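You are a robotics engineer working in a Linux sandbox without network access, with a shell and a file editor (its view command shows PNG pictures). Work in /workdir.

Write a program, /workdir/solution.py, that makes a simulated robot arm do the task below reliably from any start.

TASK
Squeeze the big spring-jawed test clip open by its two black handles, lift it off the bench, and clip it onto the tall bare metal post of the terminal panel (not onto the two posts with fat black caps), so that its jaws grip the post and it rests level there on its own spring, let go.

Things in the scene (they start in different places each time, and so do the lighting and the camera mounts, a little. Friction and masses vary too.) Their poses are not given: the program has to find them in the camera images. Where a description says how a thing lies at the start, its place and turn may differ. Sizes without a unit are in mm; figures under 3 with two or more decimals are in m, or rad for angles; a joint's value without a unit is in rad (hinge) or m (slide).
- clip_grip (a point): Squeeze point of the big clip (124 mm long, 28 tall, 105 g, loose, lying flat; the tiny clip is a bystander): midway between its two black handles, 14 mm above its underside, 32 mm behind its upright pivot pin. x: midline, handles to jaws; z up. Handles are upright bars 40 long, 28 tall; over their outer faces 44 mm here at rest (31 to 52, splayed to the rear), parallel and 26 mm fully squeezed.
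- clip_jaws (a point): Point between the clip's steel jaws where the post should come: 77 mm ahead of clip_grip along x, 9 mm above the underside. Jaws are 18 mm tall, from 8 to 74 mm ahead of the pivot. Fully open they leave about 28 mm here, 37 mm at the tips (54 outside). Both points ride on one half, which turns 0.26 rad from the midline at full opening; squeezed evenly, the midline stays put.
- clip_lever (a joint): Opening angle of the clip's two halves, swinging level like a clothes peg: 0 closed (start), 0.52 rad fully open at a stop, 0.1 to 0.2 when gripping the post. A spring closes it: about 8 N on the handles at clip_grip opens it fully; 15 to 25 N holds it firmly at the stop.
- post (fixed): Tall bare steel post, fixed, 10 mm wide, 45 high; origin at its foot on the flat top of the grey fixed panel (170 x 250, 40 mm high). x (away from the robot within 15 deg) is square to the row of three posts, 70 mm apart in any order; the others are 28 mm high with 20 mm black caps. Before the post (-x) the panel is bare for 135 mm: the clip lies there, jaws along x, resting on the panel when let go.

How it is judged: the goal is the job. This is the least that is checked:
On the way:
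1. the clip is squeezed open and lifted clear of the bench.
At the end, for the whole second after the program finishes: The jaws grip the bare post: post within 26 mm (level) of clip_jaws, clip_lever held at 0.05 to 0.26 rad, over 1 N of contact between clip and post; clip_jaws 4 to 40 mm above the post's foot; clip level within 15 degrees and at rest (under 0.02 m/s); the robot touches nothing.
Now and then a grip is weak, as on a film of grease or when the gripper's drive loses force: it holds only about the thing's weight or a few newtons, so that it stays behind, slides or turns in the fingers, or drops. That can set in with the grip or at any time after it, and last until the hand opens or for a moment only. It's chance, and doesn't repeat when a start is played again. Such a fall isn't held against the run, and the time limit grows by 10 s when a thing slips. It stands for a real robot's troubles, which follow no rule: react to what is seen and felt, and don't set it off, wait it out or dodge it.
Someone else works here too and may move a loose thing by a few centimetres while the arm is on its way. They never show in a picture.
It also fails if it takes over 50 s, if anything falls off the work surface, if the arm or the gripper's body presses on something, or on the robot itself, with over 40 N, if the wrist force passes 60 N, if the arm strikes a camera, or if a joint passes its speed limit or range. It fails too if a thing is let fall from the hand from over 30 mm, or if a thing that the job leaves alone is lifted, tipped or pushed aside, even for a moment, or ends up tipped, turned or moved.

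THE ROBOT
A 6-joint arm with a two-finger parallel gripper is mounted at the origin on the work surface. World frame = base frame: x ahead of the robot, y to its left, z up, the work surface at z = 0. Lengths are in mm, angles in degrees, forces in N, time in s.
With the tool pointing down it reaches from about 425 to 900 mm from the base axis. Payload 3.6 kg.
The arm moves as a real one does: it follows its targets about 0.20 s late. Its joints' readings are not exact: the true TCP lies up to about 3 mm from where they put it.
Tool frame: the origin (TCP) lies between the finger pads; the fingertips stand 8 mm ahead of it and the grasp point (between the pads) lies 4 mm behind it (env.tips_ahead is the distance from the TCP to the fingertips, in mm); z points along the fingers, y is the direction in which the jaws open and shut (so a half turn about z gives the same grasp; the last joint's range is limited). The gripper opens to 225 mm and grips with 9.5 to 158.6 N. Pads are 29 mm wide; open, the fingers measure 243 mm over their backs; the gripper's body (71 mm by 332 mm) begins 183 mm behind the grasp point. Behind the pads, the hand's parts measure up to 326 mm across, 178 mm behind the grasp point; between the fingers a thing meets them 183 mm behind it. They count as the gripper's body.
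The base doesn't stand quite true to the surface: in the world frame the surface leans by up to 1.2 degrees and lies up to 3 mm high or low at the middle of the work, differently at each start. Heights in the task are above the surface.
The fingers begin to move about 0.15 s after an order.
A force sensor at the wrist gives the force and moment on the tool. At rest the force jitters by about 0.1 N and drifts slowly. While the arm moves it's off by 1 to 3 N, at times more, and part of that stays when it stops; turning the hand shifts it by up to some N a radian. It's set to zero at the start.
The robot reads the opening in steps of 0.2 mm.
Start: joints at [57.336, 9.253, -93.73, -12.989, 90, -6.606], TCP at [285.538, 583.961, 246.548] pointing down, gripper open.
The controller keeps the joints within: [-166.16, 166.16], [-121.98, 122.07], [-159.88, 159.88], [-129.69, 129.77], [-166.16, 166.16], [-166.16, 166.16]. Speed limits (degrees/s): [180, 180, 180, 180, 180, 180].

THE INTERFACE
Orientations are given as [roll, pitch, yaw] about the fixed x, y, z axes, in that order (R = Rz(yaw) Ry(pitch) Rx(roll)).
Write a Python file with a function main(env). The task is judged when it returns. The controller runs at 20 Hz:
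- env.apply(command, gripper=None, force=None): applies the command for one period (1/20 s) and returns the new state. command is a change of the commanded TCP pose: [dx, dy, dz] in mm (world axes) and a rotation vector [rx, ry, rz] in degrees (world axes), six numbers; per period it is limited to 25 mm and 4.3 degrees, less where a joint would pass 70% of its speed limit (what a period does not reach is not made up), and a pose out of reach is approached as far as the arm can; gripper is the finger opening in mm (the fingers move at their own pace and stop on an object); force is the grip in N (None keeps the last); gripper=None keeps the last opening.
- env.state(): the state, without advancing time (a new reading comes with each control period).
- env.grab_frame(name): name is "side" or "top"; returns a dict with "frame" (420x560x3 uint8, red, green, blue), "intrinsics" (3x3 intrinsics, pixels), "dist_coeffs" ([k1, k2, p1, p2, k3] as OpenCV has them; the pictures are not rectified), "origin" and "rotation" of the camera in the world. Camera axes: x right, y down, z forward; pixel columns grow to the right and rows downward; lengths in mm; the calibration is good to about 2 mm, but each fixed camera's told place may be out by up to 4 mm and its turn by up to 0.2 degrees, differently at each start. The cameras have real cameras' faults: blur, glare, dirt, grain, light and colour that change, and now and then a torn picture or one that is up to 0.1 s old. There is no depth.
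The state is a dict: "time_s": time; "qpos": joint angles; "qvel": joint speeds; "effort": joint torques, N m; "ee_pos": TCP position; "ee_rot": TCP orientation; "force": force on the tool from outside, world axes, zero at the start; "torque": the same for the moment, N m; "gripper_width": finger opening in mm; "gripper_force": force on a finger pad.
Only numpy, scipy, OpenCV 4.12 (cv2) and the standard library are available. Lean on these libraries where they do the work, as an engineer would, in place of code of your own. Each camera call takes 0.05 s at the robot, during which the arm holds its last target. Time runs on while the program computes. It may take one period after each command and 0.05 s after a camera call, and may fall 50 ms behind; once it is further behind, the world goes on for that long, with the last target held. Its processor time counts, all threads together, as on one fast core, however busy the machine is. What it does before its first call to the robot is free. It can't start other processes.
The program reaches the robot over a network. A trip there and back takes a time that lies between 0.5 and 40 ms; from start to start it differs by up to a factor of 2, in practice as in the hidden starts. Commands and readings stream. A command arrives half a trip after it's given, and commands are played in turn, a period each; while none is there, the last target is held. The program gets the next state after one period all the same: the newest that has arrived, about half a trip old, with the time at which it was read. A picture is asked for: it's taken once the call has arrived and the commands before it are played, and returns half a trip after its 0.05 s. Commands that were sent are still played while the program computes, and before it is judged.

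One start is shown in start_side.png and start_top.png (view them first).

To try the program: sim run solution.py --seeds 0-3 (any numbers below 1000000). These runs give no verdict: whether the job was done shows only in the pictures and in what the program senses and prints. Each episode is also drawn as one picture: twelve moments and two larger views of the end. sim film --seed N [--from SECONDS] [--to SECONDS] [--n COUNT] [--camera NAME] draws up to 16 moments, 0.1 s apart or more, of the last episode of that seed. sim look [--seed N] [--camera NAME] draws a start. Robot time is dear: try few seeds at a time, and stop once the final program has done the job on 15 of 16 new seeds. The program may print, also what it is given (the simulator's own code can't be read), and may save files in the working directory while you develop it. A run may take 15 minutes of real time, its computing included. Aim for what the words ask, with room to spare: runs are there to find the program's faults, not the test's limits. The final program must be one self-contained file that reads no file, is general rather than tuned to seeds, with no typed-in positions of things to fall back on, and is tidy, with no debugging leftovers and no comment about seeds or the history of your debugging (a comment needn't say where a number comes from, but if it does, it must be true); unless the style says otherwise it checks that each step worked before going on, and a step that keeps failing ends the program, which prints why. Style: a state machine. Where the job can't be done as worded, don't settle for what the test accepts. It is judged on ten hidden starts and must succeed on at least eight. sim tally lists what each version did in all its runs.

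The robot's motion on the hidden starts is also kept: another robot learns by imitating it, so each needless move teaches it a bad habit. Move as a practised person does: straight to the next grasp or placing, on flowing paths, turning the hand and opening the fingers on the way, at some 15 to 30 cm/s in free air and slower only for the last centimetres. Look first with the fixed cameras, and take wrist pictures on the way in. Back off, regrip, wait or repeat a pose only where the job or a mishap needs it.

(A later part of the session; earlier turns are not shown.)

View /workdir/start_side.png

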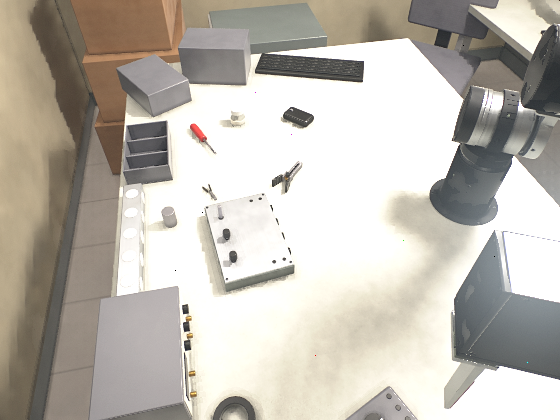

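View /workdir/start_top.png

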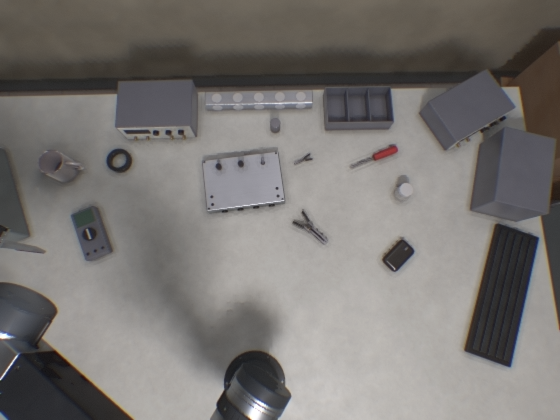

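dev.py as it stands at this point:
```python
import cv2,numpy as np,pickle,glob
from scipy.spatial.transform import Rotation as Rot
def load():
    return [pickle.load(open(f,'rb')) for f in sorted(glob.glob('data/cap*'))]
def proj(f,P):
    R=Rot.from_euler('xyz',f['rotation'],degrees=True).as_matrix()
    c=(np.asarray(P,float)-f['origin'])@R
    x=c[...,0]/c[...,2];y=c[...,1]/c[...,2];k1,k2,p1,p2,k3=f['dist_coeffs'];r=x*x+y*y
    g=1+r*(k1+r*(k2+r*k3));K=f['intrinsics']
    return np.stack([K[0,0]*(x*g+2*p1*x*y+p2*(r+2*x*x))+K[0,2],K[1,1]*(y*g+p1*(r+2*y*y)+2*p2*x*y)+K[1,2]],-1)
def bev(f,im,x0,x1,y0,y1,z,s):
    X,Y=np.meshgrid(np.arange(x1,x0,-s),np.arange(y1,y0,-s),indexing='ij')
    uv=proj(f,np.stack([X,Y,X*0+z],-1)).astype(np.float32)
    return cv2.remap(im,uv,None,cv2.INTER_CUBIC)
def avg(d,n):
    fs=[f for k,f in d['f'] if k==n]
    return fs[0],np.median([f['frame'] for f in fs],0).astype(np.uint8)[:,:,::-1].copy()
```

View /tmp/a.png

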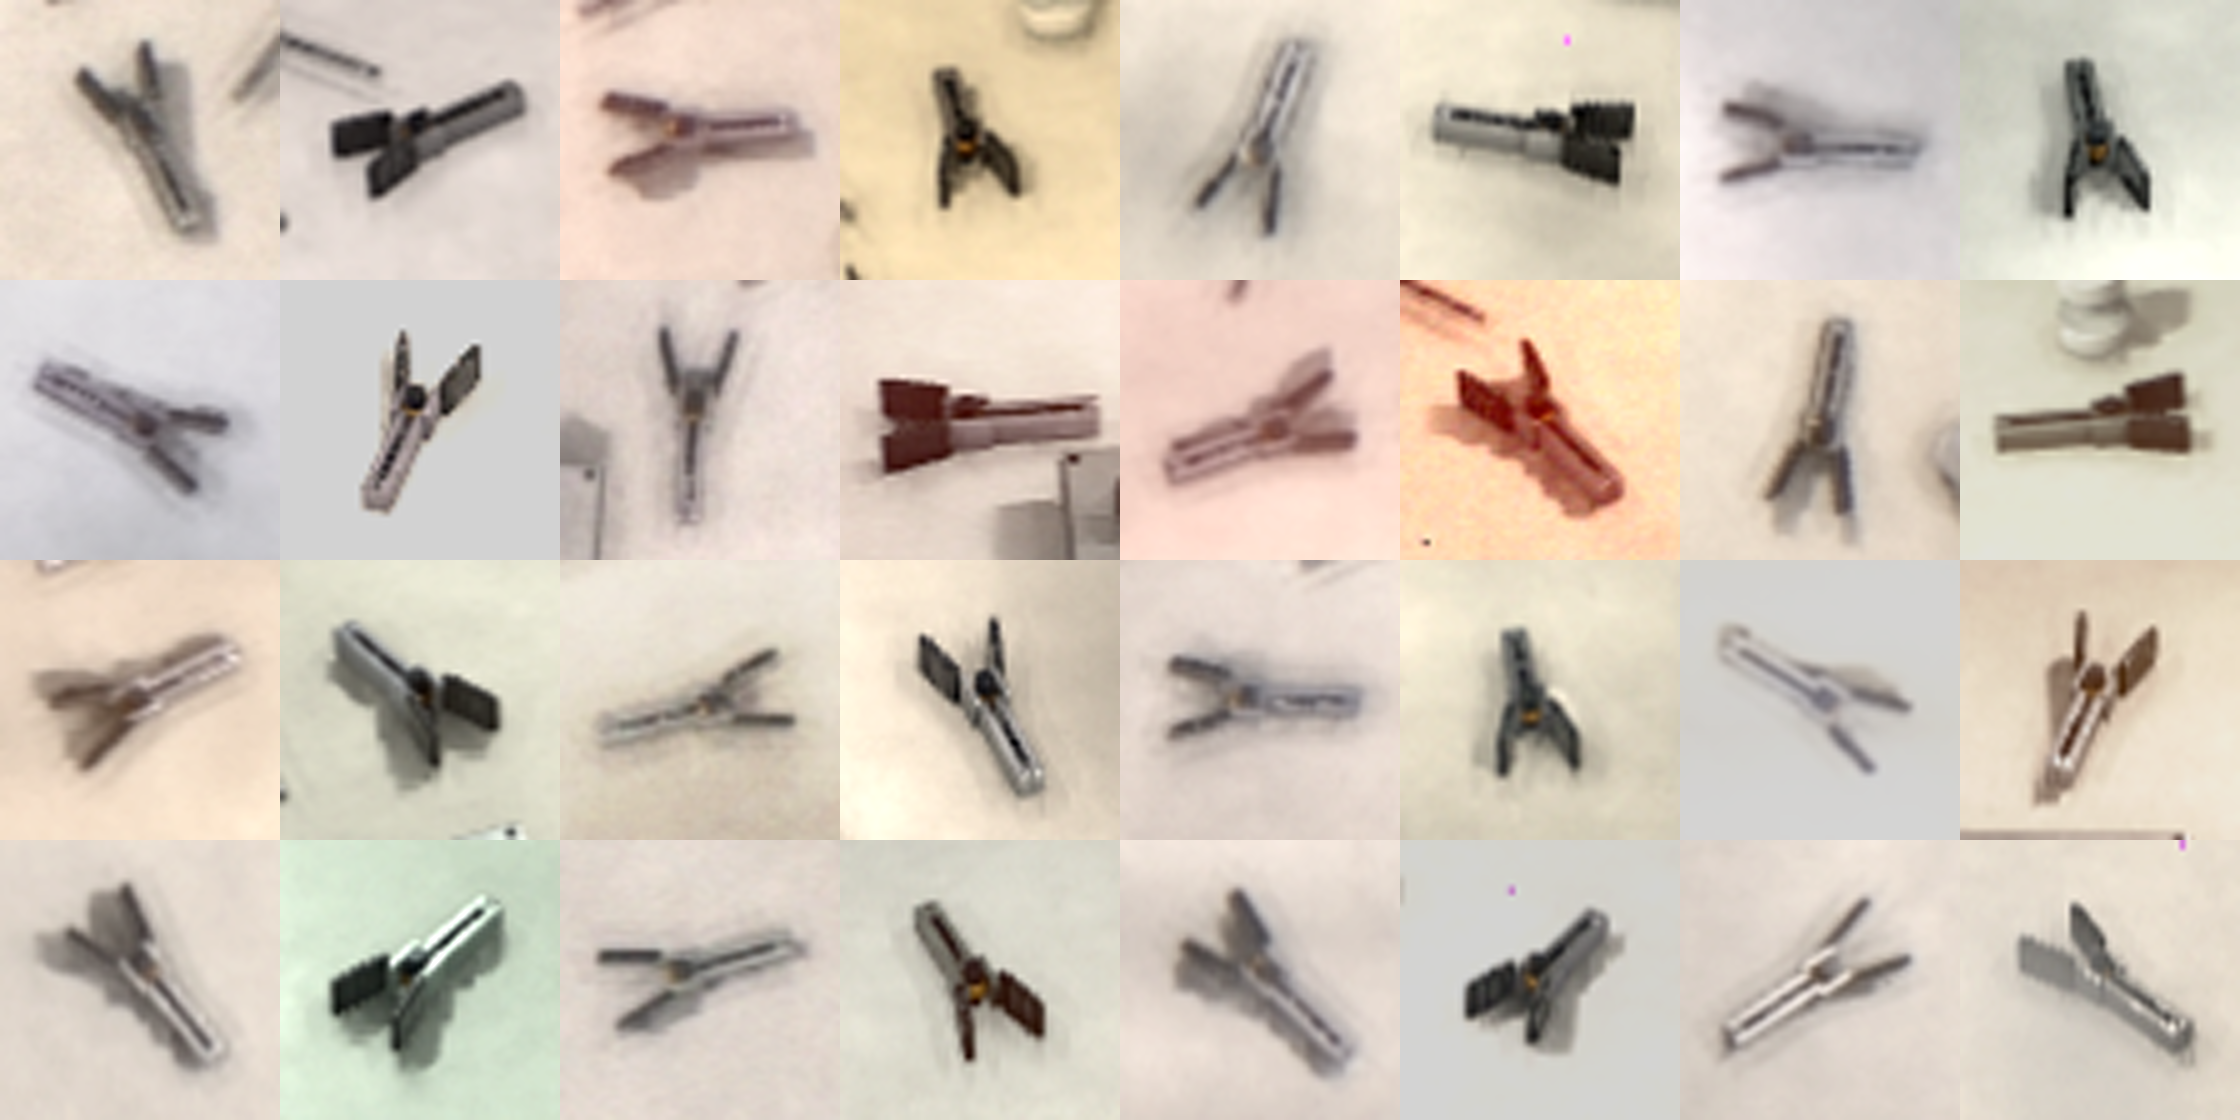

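```bash
cd /workdir; cat > percep.py <<'E'
import cv2
import numpy as np
from scipy.optimize import minimize
from scipy.spatial.transform import Rotation

cv2.setNumThreads(1)

# The clip (mm, rad). Its frame has the origin on the underside, below the squeeze point.
PIVOT = 32.0
JAWS_POINT = 77.0
JAW_TIPS = 106.0
FULLY_OPEN = 0.52
HANDLE_HEIGHT = 28.0
SQUEEZED_WIDTH = 26.0

# The panel (mm). Its frame has the origin in the middle of its top.
PANEL_HEIGHT = 40.0
PANEL_HALF = np.array([85.0, 125.0])
POSTS = np.array([[50.0, -70.0], [50.0, 0.0], [50.0, 70.0]])
DOTS = np.array([[x, side * y] for side in (-1, 1) for x, y in ((77, 117), (-77, 117), (-40, 104), (-65, 104))], float)

CAMERAS = ("top", "side")


def turn(yaw, pitch=0.0, roll=0.0):
    """Rotation matrix for angles in degrees; a positive pitch dips the x axis."""
    return Rotation.from_euler("xyz", [roll, pitch, yaw], degrees=True).as_matrix()


def wrap(angle):
    return (angle + 180.0) % 360.0 - 180.0


def box(x0, x1, y0, y1, z0, z1):
    """The corners of a box, the four of its top face last."""
    return np.array([[x, y, z] for z in (z0, z1) for x, y in ((x0, y0), (x1, y0), (x1, y1), (x0, y1))], float)


def clip_model(lever):
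    """The clip as a list of (box corners, darkness of the sides, darkness of the top)."""
    pivot = np.array([PIVOT, 0.0, 0.0])
    parts = [(box(-6, 6, -6, 6, 18, 28) + pivot, 0.9, 0.9)]
    for side in (-1, 1):
        jaw = turn(side * np.degrees(lever) / 2)
        handle = turn(side * np.degrees(FULLY_OPEN - lever) / -2)
        parts += [(box(8, 74, side * 2.5, side * 8.5, 0, 18) @ jaw.T + pivot, 0.6, 0.3),
                  (box(8, 66, 0, side * 2.5, 0, 16) @ jaw.T + pivot, 0.9, 0.9),
                  (box(-14, 10, side * 6, side * 11, 0, 18) @ handle.T + pivot, 0.6, 0.4),
                  (box(-52, -12, side * 7, side * 13, 0, HANDLE_HEIGHT) @ handle.T + pivot, 1.0, 1.0)]
    return parts


class Picture:
    """A grey picture with its camera's calibration."""

    def __init__(self, shots):
        greys = [cv2.cvtColor(shot["frame"], cv2.COLOR_RGB2GRAY).astype(np.float32) for shot in shots]
        self.grey = np.median([g * (greys[0].mean() / g.mean()) for g in greys], axis=0).astype(np.float32)
        self.origin = np.asarray(shots[0]["origin"], float)
        self.axes = Rotation.from_euler("xyz", shots[0]["rotation"], degrees=True).as_matrix()
        self.intrinsics = np.asarray(shots[0]["intrinsics"], float)
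        self.distortion = np.asarray(shots[0]["dist_coeffs"], float)


class Plan:
    """A picture resampled onto a level plane: columns run along x, rows along y."""

    def __init__(self, picture, centre, half, step):
        self.eye, self.z, self.step = picture.origin, centre[2], step
        count = np.ceil(np.broadcast_to(half, 2) / step).astype(int)
        self.corner = np.asarray(centre[:2], float) - count * step
        size = tuple(int(n) for n in 2 * count + 1)
        pixel_to_ray = np.column_stack([[step, 0, 0], [0, step, 0], np.append(self.corner, self.z) - self.eye])
        maps = cv2.initUndistortRectifyMap(picture.intrinsics, picture.distortion, picture.axes,
                                           np.linalg.inv(pixel_to_ray), size, cv2.CV_32FC1)
        self.grey = cv2.remap(picture.grey, *maps, cv2.INTER_LINEAR, borderMode=cv2.BORDER_REPLICATE)

    def pixels(self, points):
        """Where points in the world show in the plan."""
        rays = np.asarray(points, float) - self.eye
        hits = self.eye[:2] + rays[..., :2] * ((self.z - self.eye[2]) / rays[..., 2:])
        return (hits - self.corner) / self.step

    def point(self, pixel):
        return np.append(self.corner + np.asarray(pixel) * self.step, self.z)

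    def blur(self, image, mm):
        return cv2.GaussianBlur(image, (0, 0), mm / self.step)

    def darkness(self, mm, seen=None):
        """How much darker each place is than what is seen within about mm of it."""
        seen = np.ones_like(self.grey) if seen is None else seen
        around = self.blur(self.grey * seen, mm) / (self.blur(seen, mm) + 1e-4)
        return seen * (around - self.grey) / (around + 10.0)

    def draw(self, parts, shift=(0.0, 0.0), shape=None):
        """Paint boxes given in the world, the farthest first."""
        rows, columns = shape or self.grey.shape
        fine = 3
        canvas = np.zeros((rows * fine, columns * fine), np.float32)
        corners = np.array([part[0] for part in parts])
        pixels = np.round(((self.pixels(corners) + shift + 0.5) * fine - 0.5) * 16).astype(np.int32)
        for i in np.argsort(-np.linalg.norm(corners.mean(axis=1) - self.eye, axis=1)):
            cv2.fillConvexPoly(canvas, cv2.convexHull(pixels[i]), parts[i][1], cv2.LINE_8, 4)
            cv2.fillConvexPoly(canvas, pixels[i, 4:], parts[i][2], cv2.LINE_8, 4)
        return cv2.resize(canvas, (columns, rows), interpolation=cv2.INTER_AREA)


def sample(image, pixels):
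    pixels = np.asarray(pixels, np.float32).reshape(1, -1, 2)
    return cv2.remap(image, pixels, None, cv2.INTER_CUBIC)[0]


def peak(scores):
    """The highest score and its (column, row), to a fraction of a pixel."""
    _, best, _, (column, row) = cv2.minMaxLoc(scores)
    return best, np.array([column + vertex(scores[row], column), row + vertex(scores[:, column], row)])


def vertex(values, i):
    """Offset from index i to the top of the parabola through its neighbours."""
    if not 0 < i < len(values) - 1:
        return 0.0
    return 0.5 * (values[i + 1] - values[i - 1]) / max(2 * values[i] - values[i - 1] - values[i + 1], 1e-9)


def triangulate(rays, height):
    """The point nearest to the (eye, point) lines of sight and to the expected height, all equally trusted."""
    normal, target = np.diag([0.0, 0.0, 1.0]), np.array([0.0, 0.0, height])
    for eye, point in rays:
        along = (point - eye) / np.linalg.norm(point - eye)
        across = np.eye(3) - np.outer(along, along)
        normal, target = normal + across, target + across @ point
    return np.linalg.solve(normal, target)


REACH_CENTRE = np.array([600.0, 0.0])
REACH_HALF = np.array([300.0, 520.0])


def dot_map(plan):
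    """High where the plan shows a small dark spot, and never so high that one spot outvotes the others."""
    size = 2 * int(7.0 / plan.step) + 1
    grey = plan.blur(plan.grey, 1.2)
    around = cv2.morphologyEx(grey, cv2.MORPH_CLOSE, cv2.getStructuringElement(cv2.MORPH_ELLIPSE, (size, size)))
    spots = (around - grey) / (around + 10.0)
    return np.tanh(5.0 * (plan.blur(spots, 1.5) - plan.blur(spots, 5.0)))


def find_panel(pictures):
    middle = np.append(REACH_CENTRE, PANEL_HEIGHT)
    plans = [Plan(picture, middle, REACH_HALF, 2.5) for picture in pictures]
    votes = sum(plan.blur(cv2.dilate(dot_map(plan), np.ones((3, 3))), 2.0) for plan in plans)
    margin = 64
    padded = cv2.copyMakeBorder(votes, margin, margin, margin, margin, cv2.BORDER_CONSTANT)
    rows, columns = votes.shape
    found = []
    for yaw in np.arange(-40.0, 40.1, 1.5):
        offsets = np.round(DOTS @ turn(yaw)[:2, :2].T / plans[0].step).astype(int) + margin
        score, pixel = peak(sum(padded[j:j + rows, i:i + columns] for i, j in offsets))
        found.append((score, yaw, plans[0].point(pixel)))
    _, yaw, centre = max(found, key=lambda f: f[0])

    fits = []
    for picture in pictures:
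        plan = Plan(picture, centre, 170.0, 1.5)
        dots = dot_map(plan)

        def misfit(pose, image):
            places = DOTS @ turn(pose[2])[:2, :2].T + pose[:2]
            return -sample(image, (places - plan.corner) / plan.step).mean()

        pose = np.append(centre[:2], yaw)
        for image in (plan.blur(np.maximum(dots, 0), 4.0), dots):
            fit = minimize(misfit, pose, args=(image,), method="Nelder-Mead",
                           options={"initial_simplex": np.vstack([pose, pose + np.diag([2.0, 2.0, 1.0])]), "xatol": 0.1})
            pose = fit.x
        posts = np.column_stack([POSTS @ turn(pose[2])[:2, :2].T + pose[:2], np.full(3, PANEL_HEIGHT + 20.0)])
        caps = sample(plan.blur(plan.darkness(20.0), 4.0), plan.pixels(posts))
        fits.append((-fit.fun, pose, caps, plan.eye))
    return fits


DETAIL = 12.0


class ClipMatcher:
    """Correlates a rendered clip with one picture, all over an area; what the hand hides doesn't count."""

    def __init__(self, picture, centre, half, step, hidden=()):
        self.centre = np.asarray(centre, float)
        self.plan = plan = Plan(picture, centre, np.asarray(half) + 84.0, step)
        self.reach = int(np.ceil(84.0 / step))
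        self.seen = np.ones_like(plan.grey)
        if len(hidden):
            self.seen = (plan.draw([(corners, 1.0, 1.0) for corners in hidden]) == 0).astype(np.float32)
        self.dark = plan.darkness(DETAIL, self.seen)

    def scores(self, model, rotation):
        plan, size = self.plan, 2 * self.reach + 1
        parts = [((corners - MIDDLE) @ rotation.T + self.centre, side, top) for corners, side, top in model]
        drawn = plan.blur(plan.draw(parts, self.reach - plan.pixels(self.centre), (size, size)), 1.8)
        near = (plan.blur(drawn, 5.0) > 0.03).astype(np.float32)
        template = near * (drawn - plan.blur(drawn, DETAIL))
        match = cv2.matchTemplate(self.dark, template, cv2.TM_CCORR)
        energy = cv2.matchTemplate(self.dark ** 2, near, cv2.TM_CCORR) + 0.03 ** 2 * near.sum()
        return match / np.sqrt(energy * (template ** 2).sum())

    def point(self, pixel):
        return self.plan.point(np.asarray(pixel) + self.reach)


MIDDLE = np.array([44.0, 0.0, 12.0])


def search_clip(pictures, centre, half):
    matchers = [ClipMatcher(picture, centre, half, 4.0) for picture in pictures]
    model = clip_model(0.0)
    found = []
    for yaw in np.arange(-180.0, 180.0, 10.0):
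        total = sum(cv2.dilate(m.scores(model, turn(yaw)), np.ones((3, 3))) for m in matchers) / len(matchers)
        score, pixel = peak(total)
        found.append((score, yaw, matchers[0].point(pixel)))
    return sorted(found, key=lambda f: -f[0])


def fit_clip(picture, centre, half, yaws, hidden=()):
    m = ClipMatcher(picture, centre, half, 2.0, hidden)
    model = clip_model(0.0)
    peaks = [peak(m.scores(model, turn(yaw))) for yaw in yaws]
    scores = [p[0] for p in peaks]
    i = int(np.argmax(scores))
    return scores[i], yaws[i] + vertex(scores, i) * (yaws[1] - yaws[0]), m.point(peaks[i][1])
E
cat > t1.py <<'E'
from dev import *
from percep import *
import time
np.set_printoptions(precision=2,suppress=True,linewidth=200)
for k,d in enumerate(load()):
    P=[Picture([f for n,f in d['f'] if n==c]) for c in CAMERAS]
    t=time.time();F=find_panel(P);t1=time.time()
    print(k,'panel %.2f %.2f'%(F[0][0],F[1][0]),F[0][1],F[1][1]-F[0][1],F[0][2],F[1][2],'%.2fs'%(t1-t))
    f=search_clip(P,[600,0,12],REACH_HALF);t2=time.time()
    s,y,c=f[0]
    other=[g for g in f if np.linalg.norm(g[2]-c)>40][0]; flip=[g for g in f if abs(wrap(g[1]-y))>40][0]
    r=[fit_clip(p,c,14,y+np.arange(-12,13,3.)) for p in P];t3=time.time()
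    print('    clip %.2f (other %.2f, flip %.2f)'%(s,other[0],flip[0]),'%.2f %.2f yaw %.1f %.1f'%(r[0][0],r[1][0],r[0][1],r[1][1]-r[0][1]),r[0][2][:2],(r[1][2]-r[0][2])[:2],'%.2f %.3f'%(t2-t1,t3-t2))
E
python3 t1.py
```

```text
0 panel 0.68 0.92 [591.32 153.54 -11.92] [-1.93  0.34  0.11] [0.24 0.52 0.58] [0.1  0.5  0.52] 0.03s
    clip 0.66 (other 0.47, flip 0.47) 0.74 0.82 yaw -155.5 0.2 [ 587.28 -278.27] [0.87 7.77] 0.09 0.026
1 panel 0.48 0.95 [614.22 142.27   2.49] [-1.62  0.34 -0.4 ] [0.34 0.3  0.16] [0.53 0.55 0.23] 0.03s
    clip 0.67 (other 0.49, flip 0.49) 0.76 0.76 yaw -84.4 -1.0 [ 592.5  -366.84] [-0.95  3.18] 0.09 0.026
2 panel 0.62 0.92 [658.84  23.4  -14.21] [-7.09 -2.87  0.39] [0.47 0.14 0.45] [0.57 0.1  0.57] 0.03s
    clip 0.65 (other 0.47, flip 0.47) 0.76 0.77 yaw -21.7 -0.5 [ 457.33 -299.96] [-5.06  3.35] 0.09 0.026
3 panel 0.65 0.93 [471.75 245.78  12.63] [ 3.7  -6.86  0.4 ] [0.11 0.37 0.4 ] [0.21 0.59 0.58] 0.03s
    clip 0.62 (other 0.47, flip 0.47) 0.81 0.77 yaw -95.0 -0.9 [ 431.76 -195.87] [ 2.09 -6.62] 0.09 0.026
4 panel 0.75 0.91 [529.2  198.31  -6.39] [-2.09 -1.56  0.35] [0.39 0.28 0.1 ] [0.51 0.54 0.07] 0.03s
    clip 0.74 (other 0.51, flip 0.51) 0.79 0.84 yaw 62.3 0.0 [ 524.85 -163.22] [3.12 8.98] 0.09 0.025
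5 panel 0.78 0.94 [493.5   35.32  -3.59] [-0.72  0.19  0.1 ] [0.48 0.49 0.11] [0.51 0.56 0.09] 0.03s
    clip 0.71 (other 0.42, flip 0.42) 0.83 0.84 yaw -183.6 0.6 [ 603.22 -151.34] [-1.21  3.09] 0.09 0.025
6 panel 0.70 0.93 [543.98  83.71 -12.08] [-1.97 -5.11  0.15] [0.46 0.21 0.49] [0.56 0.2  0.62] 0.03s
    clip 0.65 (other 0.44, flip 0.44) 0.71 0.80 yaw 117.3 -2.0 [ 611.22 -187.43] [-1.25 -2.31] 0.09 0.026
7 panel 0.72 0.85 [540.07  65.15  -7.88] [-1.94 -1.77 -0.05] [0.53 0.34 0.53] [0.45 0.2  0.48] 0.03s
    clip 0.66 (other 0.43, flip 0.43) 0.76 0.81 yaw -6.0 -0.3 [ 543.34 -357.66] [3.85 5.98] 0.09 0.026
8 panel 0.67 0.94 [597.4   57.09   8.16] [-2.16 -1.36  0.14] [0.51 0.19 0.5 ] [0.61 0.19 0.6 ] 0.03s
    clip 0.56 (other 0.47, flip 0.47) 0.59 0.66 yaw -54.9 -5.9 [ 577.89 -224.52] [-7.97 -5.4 ] 0.09 0.027
9 panel 0.72 0.86 [671.03  22.66   7.92] [-2.95  8.89  0.48] [0.46 0.44 0.13] [0.52 0.53 0.2 ] 0.03s
    clip 0.75 (other 0.49, flip 0.49) 0.80 0.80 yaw 101.6 -0.7 [ 485.74 -155.71] [-0.61 10.73] 0.09 0.025
10 panel 0.74 0.88 [562.1   87.   -10.17] [-4.05  2.54  0.39] [0.17 0.46 0.48] [0.09 0.56 0.47] 0.03s
    clip 0.79 (other 0.46, flip 0.46) 0.84 0.80 yaw -89.8 -0.1 [ 577.44 -307.94] [-1.12  8.62] 0.09 0.025
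11 panel 0.63 0.90 [505.33  65.94 -13.39] [ 8.67  0.03 -0.04] [0.12 0.38 0.36] [0.12 0.54 0.55] 0.03s
    clip 0.71 (other 0.50, flip 0.50) 0.78 0.76 yaw 59.5 -0.3 [ 417.6  -169.83] [8.43 1.37] 0.09 0.025
12 panel 0.67 0.95 [555.78 229.83  -9.13] [ 0.92 -3.25 -0.18] [0.53 0.25 0.53] [0.6  0.36 0.64] 0.03s
    clip 0.52 (other 0.46, flip 0.46) 0.51 0.57 yaw -140.9 0.5 [ 430.19 -150.6 ] [-0.11 -6.99] 0.09 0.025
13 panel 0.72 0.94 [615.56 134.9   -6.94] [-9.13 -7.41  0.42] [0.47 0.19 0.5 ] [0.58 0.14 0.62] 0.03s
    clip 0.71 (other 0.51, flip 0.51) 0.83 0.86 yaw -75.0 -1.3 [ 521.3  -222.28] [-9.58 -5.73] 0.09 0.025
14 panel 0.64 0.93 [607.97 220.28  10.52] [ 3.6  -4.22 -0.22] [0.28 0.49 0.49] [0.28 0.52 0.53] 0.03s
    clip 0.57 (other 0.43, flip 0.43) 0.63 0.67 yaw -133.4 1.8 [ 393.51 -329.13] [ 4.66 -4.93] 0.09 0.025
15 panel 0.73 0.94 [563.68 234.37 -13.03] [-3.14 -2.63  0.02] [0.5  0.22 0.49] [0.7  0.43 0.69] 0.03s
    clip 0.58 (other 0.48, flip 0.48) 0.67 0.80 yaw 124.5 0.5 [ 487.5  -247.94] [0.47 6.12] 0.09 0.025
```

```bash
cd /workdir; cat > t2.py <<'E'
from dev import *
import percep
from percep import *
D=load();PP=[[Picture([f for n,f in d['f'] if n==c]) for c in CAMERAS] for d in D]
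poses=[]
for P in PP:
    s,y,c=search_clip(P,[600,0,12],REACH_HALF)[0]
    poses.append([fit_clip(p,c,14,y+np.arange(-12,13,3.)) for p in P])
pickle.dump(poses,open('/tmp/poses.pkl','wb'))
t=[]
for k in (0,3,5,8,9,12,14,15):
  for p,(s,y,c) in zip(PP[k],poses[k]):
    pl=Plan(p,c,90,0.7)
    parts=[((co-MIDDLE)@turn(y).T+c,a,b) for co,a,b in clip_model(0)]
    t+= [np.clip(pl.grey/np.median(pl.grey)*200,0,255),200*(1-.85*pl.blur(pl.draw(parts),1.8))]
cv2.imwrite('/tmp/a.png',np.vstack([np.hstack(t[i*8:i*8+8]) for i in range(4)]))
E
python3 t2.py
```

View /tmp/a.png

```text
[ WARN:0@2.486] global loadsave.cpp:1063 imwrite_ Unsupported depth image for selected encoder is fallbacked to CV_8U.
```

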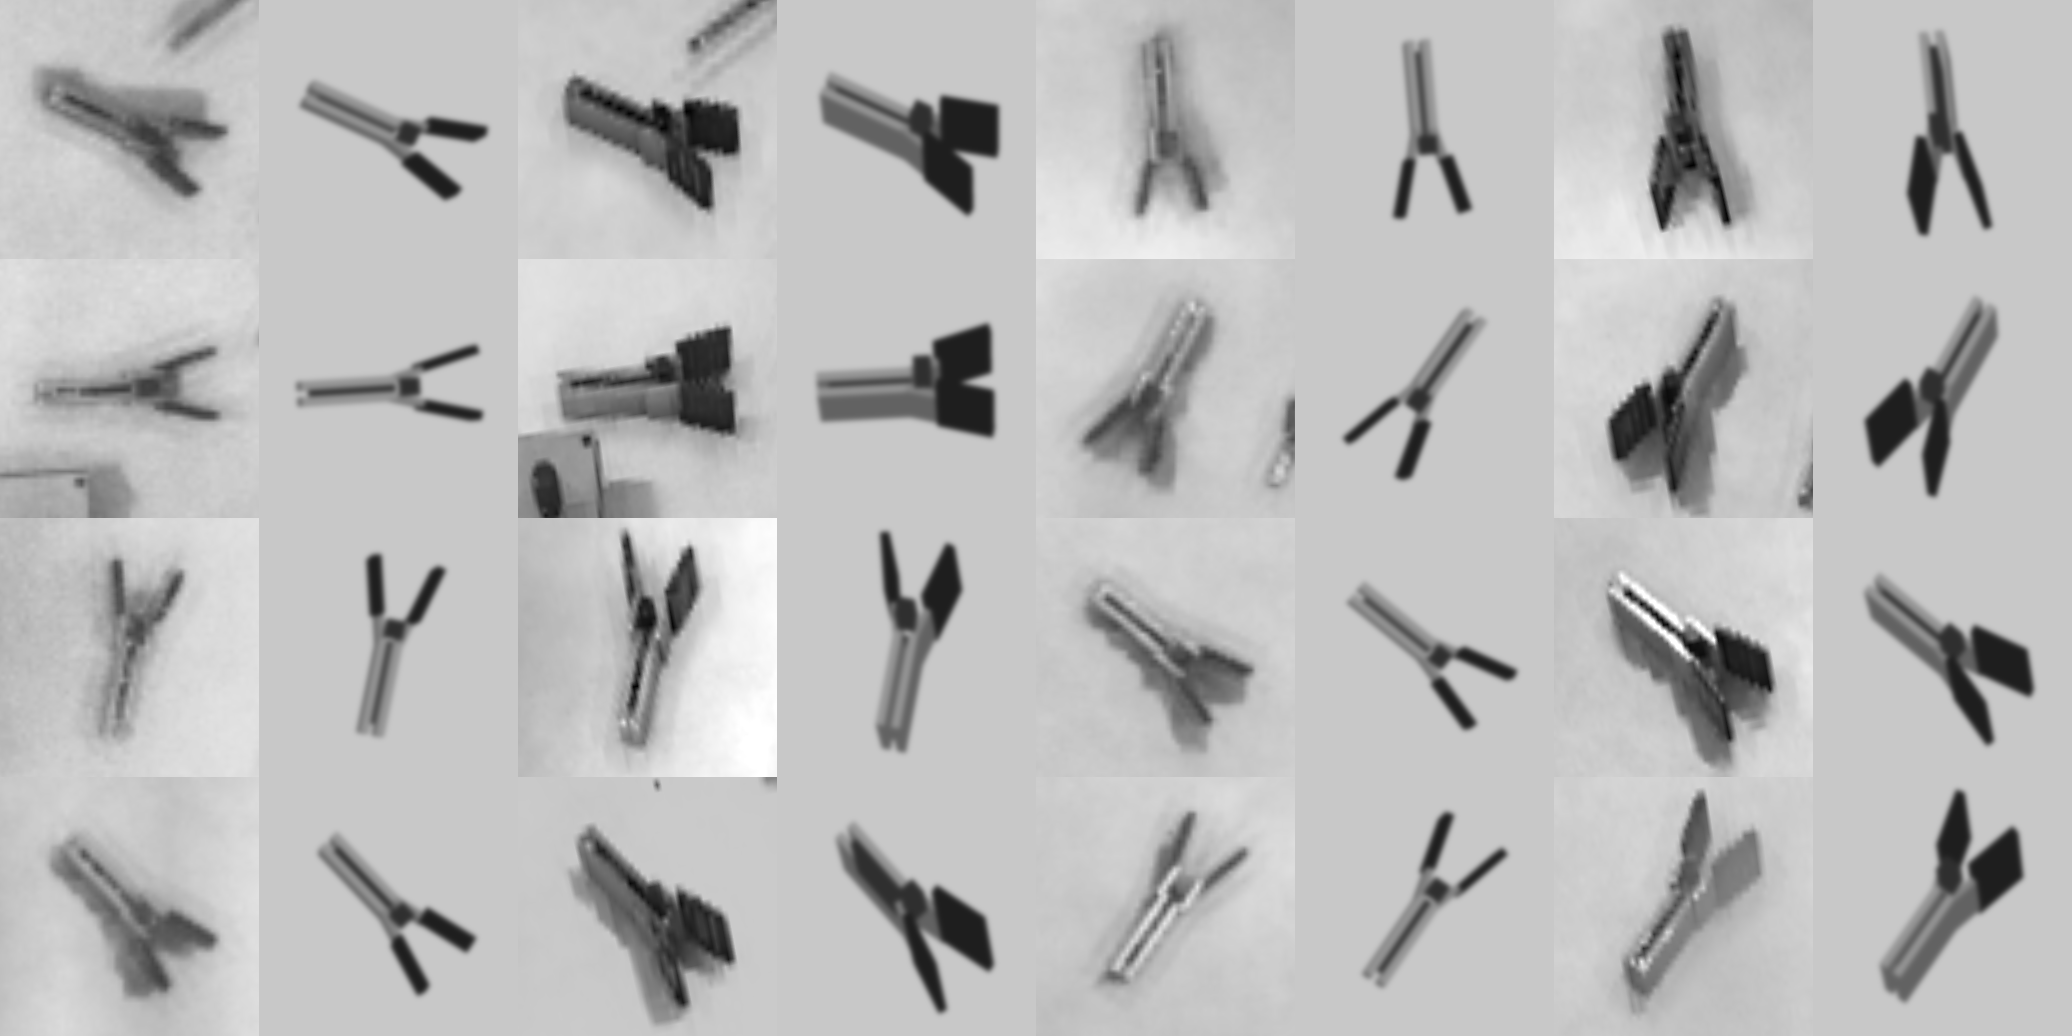

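```bash
cd /workdir; cat > t3.py <<'E'
from dev import *
import percep
from percep import *
D=load();PP=[[Picture([f for n,f in d['f'] if n==c]) for c in CAMERAS] for d in D]
poses=pickle.load(open('/tmp/poses.pkl','rb'))
q=dict(pr=6,pz=28,ji=2.5,jo=8.5,js=.6,jt=.3,se=66,sd=.9,a0=-14,a1=10,ai=6,ao=11,az=18,As=.6,At=.4,h0=-52,h1=-12,hi=7,ho=13,pd=.9)
def mk(q):
  def clip_model(lever):
    pivot = np.array([PIVOT, 0.0, 0.0]);r=q['pr']
    parts = [(box(-r, r, -r, r, 18, q['pz']) + pivot, q['pd'], q['pd'])]
    for side in (-1, 1):
        jaw = turn(side * np.degrees(lever) / 2)
        handle = turn(side * np.degrees(FULLY_OPEN - lever) / -2)
        parts += [(box(8, 74, side * q['ji'], side * q['jo'], 0, 18) @ jaw.T + pivot, q['js'], q['jt']),
                  (box(8, q['se'], 0, side * q['ji'], 0, 16) @ jaw.T + pivot, q['sd'], q['sd']),
                  (box(q['a0'], q['a1'], side * q['ai'], side * q['ao'], 0, q['az']) @ handle.T + pivot, q['As'], q['At']),
                  (box(q['h0'], q['h1'], side * q['hi'], side * q['ho'], 0, HANDLE_HEIGHT) @ handle.T + pivot, 1.0, 1.0)]
    return parts
  return clip_model
percep.DETAIL=7.
M=[(ClipMatcher(p,c,6,2.0),y) for P,po in zip(PP,poses) for p,(s,y,c) in zip(P,po)]
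def ev(q):
    m=mk(q)(0)
    return np.mean([max(mm.scores(m,turn(y+e)).max() for e in(-1,1)) for mm,y in M])
best=ev(q);print(best)
for it in range(4):
  for k in q:
    st=.1 if k in('js','jt','sd','As','At','pd') else (1 if k in ('ji','jo','ai','ao','hi','ho','pr') else 2)
    for s in(1,-1):
        r=dict(q);r[k]+=s*st;v=ev(r)
        if v>best+3e-4: best,q=v,r;break
  print(best,q)
E
python3 t3.py
```

```text
0.7002703
0.74584085 {'pr': 6, 'pz': 26, 'ji': 3.5, 'jo': 9.5, 'js': 0.6, 'jt': 0.19999999999999998, 'se': 68, 'sd': 1.0, 'a0': -14, 'a1': 10, 'ai': 5, 'ao': 12, 'az': 16, 'As': 0.6, 'At': 0.30000000000000004, 'h0': -50, 'h1': -14, 'hi': 8, 'ho': 12, 'pd': 1.0}
0.75256646 {'pr': 6, 'pz': 26, 'ji': 3.5, 'jo': 10.5, 'js': 0.5, 'jt': 0.19999999999999998, 'se': 70, 'sd': 1.0, 'a0': -14, 'a1': 10, 'ai': 4, 'ao': 12, 'az': 16, 'As': 0.5, 'At': 0.20000000000000004, 'h0': -50, 'h1': -14, 'hi': 8, 'ho': 12, 'pd': 1.0}
0.75385755 {'pr': 6, 'pz': 26, 'ji': 3.5, 'jo': 10.5, 'js': 0.5, 'jt': 0.19999999999999998, 'se': 70, 'sd': 1.0, 'a0': -14, 'a1': 10, 'ai': 3, 'ao': 12, 'az': 16, 'As': 0.5, 'At': 0.20000000000000004, 'h0': -50, 'h1': -14, 'hi': 8, 'ho': 12, 'pd': 1.0}
0.75545156 {'pr': 6, 'pz': 26, 'ji': 3.5, 'jo': 10.5, 'js': 0.5, 'jt': 0.19999999999999998, 'se': 70, 'sd': 1.0, 'a0': -14, 'a1': 8, 'ai': 2, 'ao': 12, 'az': 16, 'As': 0.5, 'At': 0.20000000000000004, 'h0': -50, 'h1': -14, 'hi': 8, 'ho': 12, 'pd': 1.0}
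```

```bash
cd /workdir; python3 - <<'E'
s=open('percep.py').read()
a=s.index("    parts = [(box(-6, 6");b=s.index("    return parts")
s=s[:a]+'''    parts = [(box(-6, 6, -6, 6, 18, 26) + pivot, 1.0, 1.0)]
    for side in (-1, 1):
        jaw = turn(side * np.degrees(lever) / 2)
        handle = turn(side * np.degrees(FULLY_OPEN - lever) / -2)
        parts += [(box(8, 74, side * 3.5, side * 9.5, 0, 18) @ jaw.T + pivot, 0.55, 0.2),
                  (box(8, 70, 0, side * 3.5, 0, 16) @ jaw.T + pivot, 1.0, 1.0),
                  (box(-14, 8, side * 4, side * 12, 0, 17) @ handle.T + pivot, 0.55, 0.25),
                  (box(-51, -13, side * 8, side * 12.5, 0, HANDLE_HEIGHT) @ handle.T + pivot, 1.0, 1.0)]
'''+s[b:]
open('percep.py','w').write(s)
E
cat > t4.py <<'E'
from dev import *
import percep
from percep import *
np.set_printoptions(precision=2,suppress=True,linewidth=200)
D=load();PP=[[Picture([f for n,f in d['f'] if n==c][:1]) for c in CAMERAS] for d in D]
poses=pickle.load(open('/tmp/poses.pkl','rb'))
for det in (5,7,9,12):
  percep.DETAIL=det;R=[]
  for P,po in zip(PP,poses):
    ms=[ClipMatcher(p,[600,0,12],REACH_HALF,3.0) for p in P];model=clip_model(0)
    yaws=np.arange(-180,180,8.)
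    S=np.array([sum(cv2.dilate(m.scores(model,turn(y)),np.ones((3,3))) for m in ms)/2 for y in yaws])
    px=(ms[0].plan.pixels(po[0][2])-ms[0].reach).round().astype(int)
    near=np.zeros(S.shape[1:],np.uint8);cv2.circle(near,tuple(map(int,px)),22,1,-1);near=near>0
    ok=abs(wrap(yaws-po[0][1]))<40
    r=[fit_clip(p,po[0][2],14,po[0][1]+np.arange(-12,13,3.)) for p in P]
    R.append([S[ok][:,near].max(),S[~ok][:,near].max(),S[:,~near].max(),r[0][0],r[1][0],r[0][1]-r[1][1]])
  print(det);print(np.array(R).T)
E
python3 t4.py
```

```text
5
[[ 0.59  0.61  0.49  0.43  0.67  0.62  0.66  0.52  0.47  0.67  0.55  0.65  0.6   0.68  0.61  0.63]
 [ 0.29  0.27  0.27  0.27  0.31  0.32  0.29  0.29  0.25  0.31  0.29  0.26  0.31  0.32  0.29  0.32]
 [ 0.37  0.38  0.35  0.39  0.41  0.38  0.39  0.37  0.37  0.4   0.36  0.38  0.4   0.42  0.36  0.34]
 [ 0.7   0.72  0.73  0.77  0.7   0.81  0.65  0.74  0.58  0.77  0.72  0.73  0.61  0.81  0.69  0.69]
 [ 0.76  0.64  0.7   0.68  0.77  0.74  0.74  0.71  0.68  0.79  0.72  0.72  0.62  0.79  0.68  0.73]
 [-0.15  0.95 -0.22  0.78  0.53 -0.65 -0.64  0.52 -1.24 -0.42  0.22  0.22 -1.19  0.21 -0.61 -1.01]]
7
[[ 0.65  0.68  0.57  0.53  0.72  0.69  0.7   0.61  0.5   0.73  0.65  0.7   0.59  0.75  0.63  0.67]
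 [ 0.31  0.29  0.29  0.33  0.38  0.33  0.3   0.3   0.3   0.35  0.36  0.31  0.32  0.39  0.31  0.3 ]
 [ 0.42  0.41  0.39  0.44  0.45  0.41  0.42  0.39  0.42  0.44  0.42  0.42  0.45  0.46  0.4   0.42]
 [ 0.74  0.76  0.75  0.81  0.76  0.83  0.67  0.78  0.59  0.81  0.78  0.77  0.59  0.84  0.68  0.68]
 [ 0.82  0.71  0.76  0.75  0.82  0.8   0.78  0.78  0.7   0.83  0.78  0.75  0.62  0.84  0.71  0.78]
 [-0.3   1.06 -0.15  0.49  0.45 -0.8  -0.35  0.67 -2.04 -0.53  0.03  0.42 -0.99  0.4  -0.27 -1.06]]
9
[[ 0.69  0.72  0.61  0.6   0.76  0.72  0.72  0.65  0.53  0.76  0.7   0.73  0.58  0.79  0.63  0.7 ]
 [ 0.34  0.33  0.32  0.37  0.42  0.35  0.32  0.34  0.35  0.39  0.4   0.32  0.35  0.42  0.34  0.32]
 [ 0.45  0.44  0.44  0.46  0.47  0.41  0.43  0.4   0.43  0.46  0.44  0.47  0.47  0.47  0.41  0.46]
 [ 0.76  0.77  0.77  0.83  0.78  0.84  0.69  0.79  0.59  0.82  0.82  0.79  0.58  0.85  0.67  0.68]
 [ 0.85  0.74  0.79  0.78  0.85  0.83  0.8   0.81  0.72  0.85  0.8   0.77  0.61  0.86  0.72  0.82]
 [-0.36  1.2  -0.04  0.56  0.35 -0.92 -0.13  0.75 -2.44 -0.6  -0.03  0.52 -0.89  0.48 -0.16 -1.11]]
12
[[ 0.72  0.74  0.66  0.66  0.79  0.75  0.73  0.69  0.57  0.78  0.74  0.75  0.57  0.83  0.64  0.72]
 [ 0.39  0.37  0.36  0.41  0.44  0.38  0.37  0.38  0.39  0.42  0.44  0.35  0.38  0.45  0.37  0.34]
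 [ 0.48  0.45  0.47  0.46  0.48  0.41  0.44  0.41  0.43  0.47  0.44  0.49  0.49  0.48  0.41  0.49]
 [ 0.77  0.78  0.78  0.84  0.8   0.84  0.7   0.79  0.6   0.83  0.83  0.81  0.57  0.86  0.66  0.69]
 [ 0.88  0.78  0.83  0.8   0.88  0.85  0.82  0.85  0.73  0.87  0.82  0.79  0.61  0.89  0.74  0.84]
 [-0.36  1.14  0.14  0.67  0.3  -1.09 -0.1   0.81 -2.54 -0.69 -0.02  0.57 -0.96  0.48 -0.18 -1.15]]
```

```bash
cd /workdir; sed -i 's/^DETAIL = 12.0/DETAIL = 9.0/' percep.py; mkdir -p logs; cat > rec_tail.py <<'E'


import pickle as _p, time as _t, traceback as _tb
_main = main
class _Rec:
    def __init__(s, env): s.e=env; s.log=[]; s.frames=[]; s.tips_ahead=env.tips_ahead; s.tag=''
    def state(s): return s.e.state()
    def apply(s, c, gripper=None, force=None):
        st=s.e.apply(c, gripper=gripper, force=force); s.log.append((np.array(c,float),gripper,force,dict(st))); return st
    def grab_frame(s, n):
        f=s.e.grab_frame(n); s.frames.append((n,dict(f),dict(s.e.state()),len(s.log))); return f
def main(env):
    r=_Rec(env)
    try: _main(r)
    except Exception: print(_tb.format_exc())
    n=len(r.frames)
    r.grab_frame('side'); r.grab_frame('top')
    name='logs/%d.pkl'%(_t.time()*1e6%1e11); print('LOG',name)
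    _p.dump((r.log,r.frames),open(name,'wb'))
E
cat > ex_body.py <<'E'

def polar(p,yaw): return np.array([np.hypot(p[0],p[1]),np.degrees(np.arctan2(p[1],p[0])),p[2],yaw])
def cart(q): return np.array([q[0]*np.cos(np.radians(q[1])),q[0]*np.sin(np.radians(q[1])),q[2]])
def ease(t,T,ramp):
    ramp=min(ramp,T/2)
    def I(x): return 0. if x<=0 else (x/2-ramp/(2*np.pi)*np.sin(np.pi*x/ramp) if x<ramp else x-ramp/2)
    t=min(t,T)
    return (I(t)-I(t-(T-ramp)))/(T-ramp)
class Arm:
    def __init__(s,env):
        s.env=env;s.st=env.state();s.q=polar(s.st['ee_pos'],s.st['ee_rot'][2]);s.goal=s.q.copy();s.strokes=[];s.t=0;s.g=None;s.f=None
    def add(s,d,T,delay=0,ramp=.6):
        d=np.array(d,float);s.strokes.append((d,s.t+delay,T,ramp));s.goal=s.goal+d
    def step(s):
        s.t+=.05
        s.strokes=[k for k in s.strokes if s.t<k[1]+k[2]]
        q=s.goal-sum(d*(1-ease(s.t-t0,T,r)) for d,t0,T,r in s.strokes)
        s.st=s.env.apply([*(cart(q)-cart(s.q)),0,0,q[3]-s.q[3]],gripper=s.g,force=s.f);s.q=q
    def run(s):
        while s.strokes: s.step()
    def wait(s,T):
        for i in range(int(T*20)): s.step()
    def touch(s,speed,limit,thr):
        f0=s.st['force'][2]
        s.add([0,0,-limit,0],limit/speed+.2,ramp=.2)
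        while s.strokes:
            s.step()
            if s.st['force'][2]-f0>thr:
                s.strokes=[];s.goal=s.q.copy();break
        s.wait(.5);print('touch',s.st['ee_pos'],cart(s.q),s.st['force'])
def main(env):
    np.set_printoptions(precision=1,suppress=True)
    P=[Picture([env.grab_frame(c)]) for c in CAMERAS]
    F=find_panel(P)
    pc=triangulate([(f[3],np.append(f[1][:2],40)) for f in F],40);py=np.mean([f[1][2] for f in F])
    post=pc+turn(py)@np.append(POSTS[np.argmin(F[0][2]+F[1][2])],0)
    s,y,c=search_clip(P,[600,0,12],REACH_HALF)[0]
    r=[fit_clip(p,c,14,y+np.arange(-12,13,3.)) for p in P]
    y=(r[0][1]+r[1][1])/2;c=triangulate([(p.origin,k[2]) for p,k in zip(P,r)],12)-turn(y)@MIDDLE
    print('post',post,py,'clip',c,y)
    a=Arm(env);g=polar(c+turn(y)@[3,0,0],0);g[3]=g[1]-np.clip(wrap(g[1]-y),-164,164);g[2]=c[2]+70
    d=g-a.goal;a.g=80;a.f=25
    a.add(d*[1,1,0,1],4.);a.add(d*[0,0,1,0],2.2,2.)
    i=0
    while a.strokes:
        a.step();i+=1
        if i>=30 and i%8==0: env.grab_frame('side');env.grab_frame('top')
    a.wait(.3)
    env.grab_frame('side');env.grab_frame('top')
    a.add([0,0,-50,0],.8);a.run();a.wait(.3);env.grab_frame('side');env.grab_frame('top')
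    a.touch(15,25,3);z0=a.st['ee_pos'][2];print('surface',z0-8,'est',c[2])
    a.add([0,0,z0+8-a.goal[2],0],.4);a.run()
    a.g=10;a.wait(2);env.grab_frame('side');env.grab_frame('top')
    print('width',a.st['gripper_width'],a.st['gripper_force'])
    e=turn(py)@[1,0,0];pre=polar(post-e*125+[0,0,35],py)
    d=pre-a.goal;up=85
    a.add([0,0,up,0],1.);a.add(d*[1,1,0,1],3,.5);a.add([0,0,d[2]-up,0],1,2.7)
    i=0
    while a.strokes:
        a.step();i+=1
        if i%20==0: env.grab_frame('side');env.grab_frame('top')
    a.wait(.3);env.grab_frame('side');env.grab_frame('top')
    a.add(polar(post-e*79+[0,0,28],py)-a.goal,1.);a.run();a.wait(.3)
    a.touch(15,25,3);env.grab_frame('side');env.grab_frame('top')
    a.g=70;a.wait(1);a.add([0,0,70,0],.8);a.run();a.wait(.3)
E
cat percep.py ex_body.py rec_tail.py > ex.py; sim run ex.py --seeds 0-1
```

```text
seed 0: stopped at 8.31 s: the force at the wrist passed 60 N (8.31 s, 0.15 s of it while the program computed)
  peaks (forces smoothed over 0.04 s; joint_speed as a share of its limit): {'wrist_N': 63.62, 'joint_speed': 0.16}
  printed:
    post [703.4  10.5  41.5] -14.013966241058492 clip [ 413.4 -281.8    0.1] -22.23710543382672
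seed 1: stopped at 8.77 s: the force at the wrist passed 60 N (8.77 s, 0.15 s of it while the program computed)
  peaks (forces smoothed over 0.04 s; joint_speed as a share of its limit): {'wrist_N': 67.99, 'joint_speed': 0.16}
  printed:
    post [538.  185.6  41.3] 12.832914593351939 clip [ 437.2 -153.6    1.3] -95.51145562372766
seed 0 drawn, picture: /workdir/pics/film_18_0.png
seed 1 drawn, picture: /workdir/pics/film_18_1.png
2 run
```

View /workdir/pics/film_18_0.png

```bash
cd /workdir; ls logs
```

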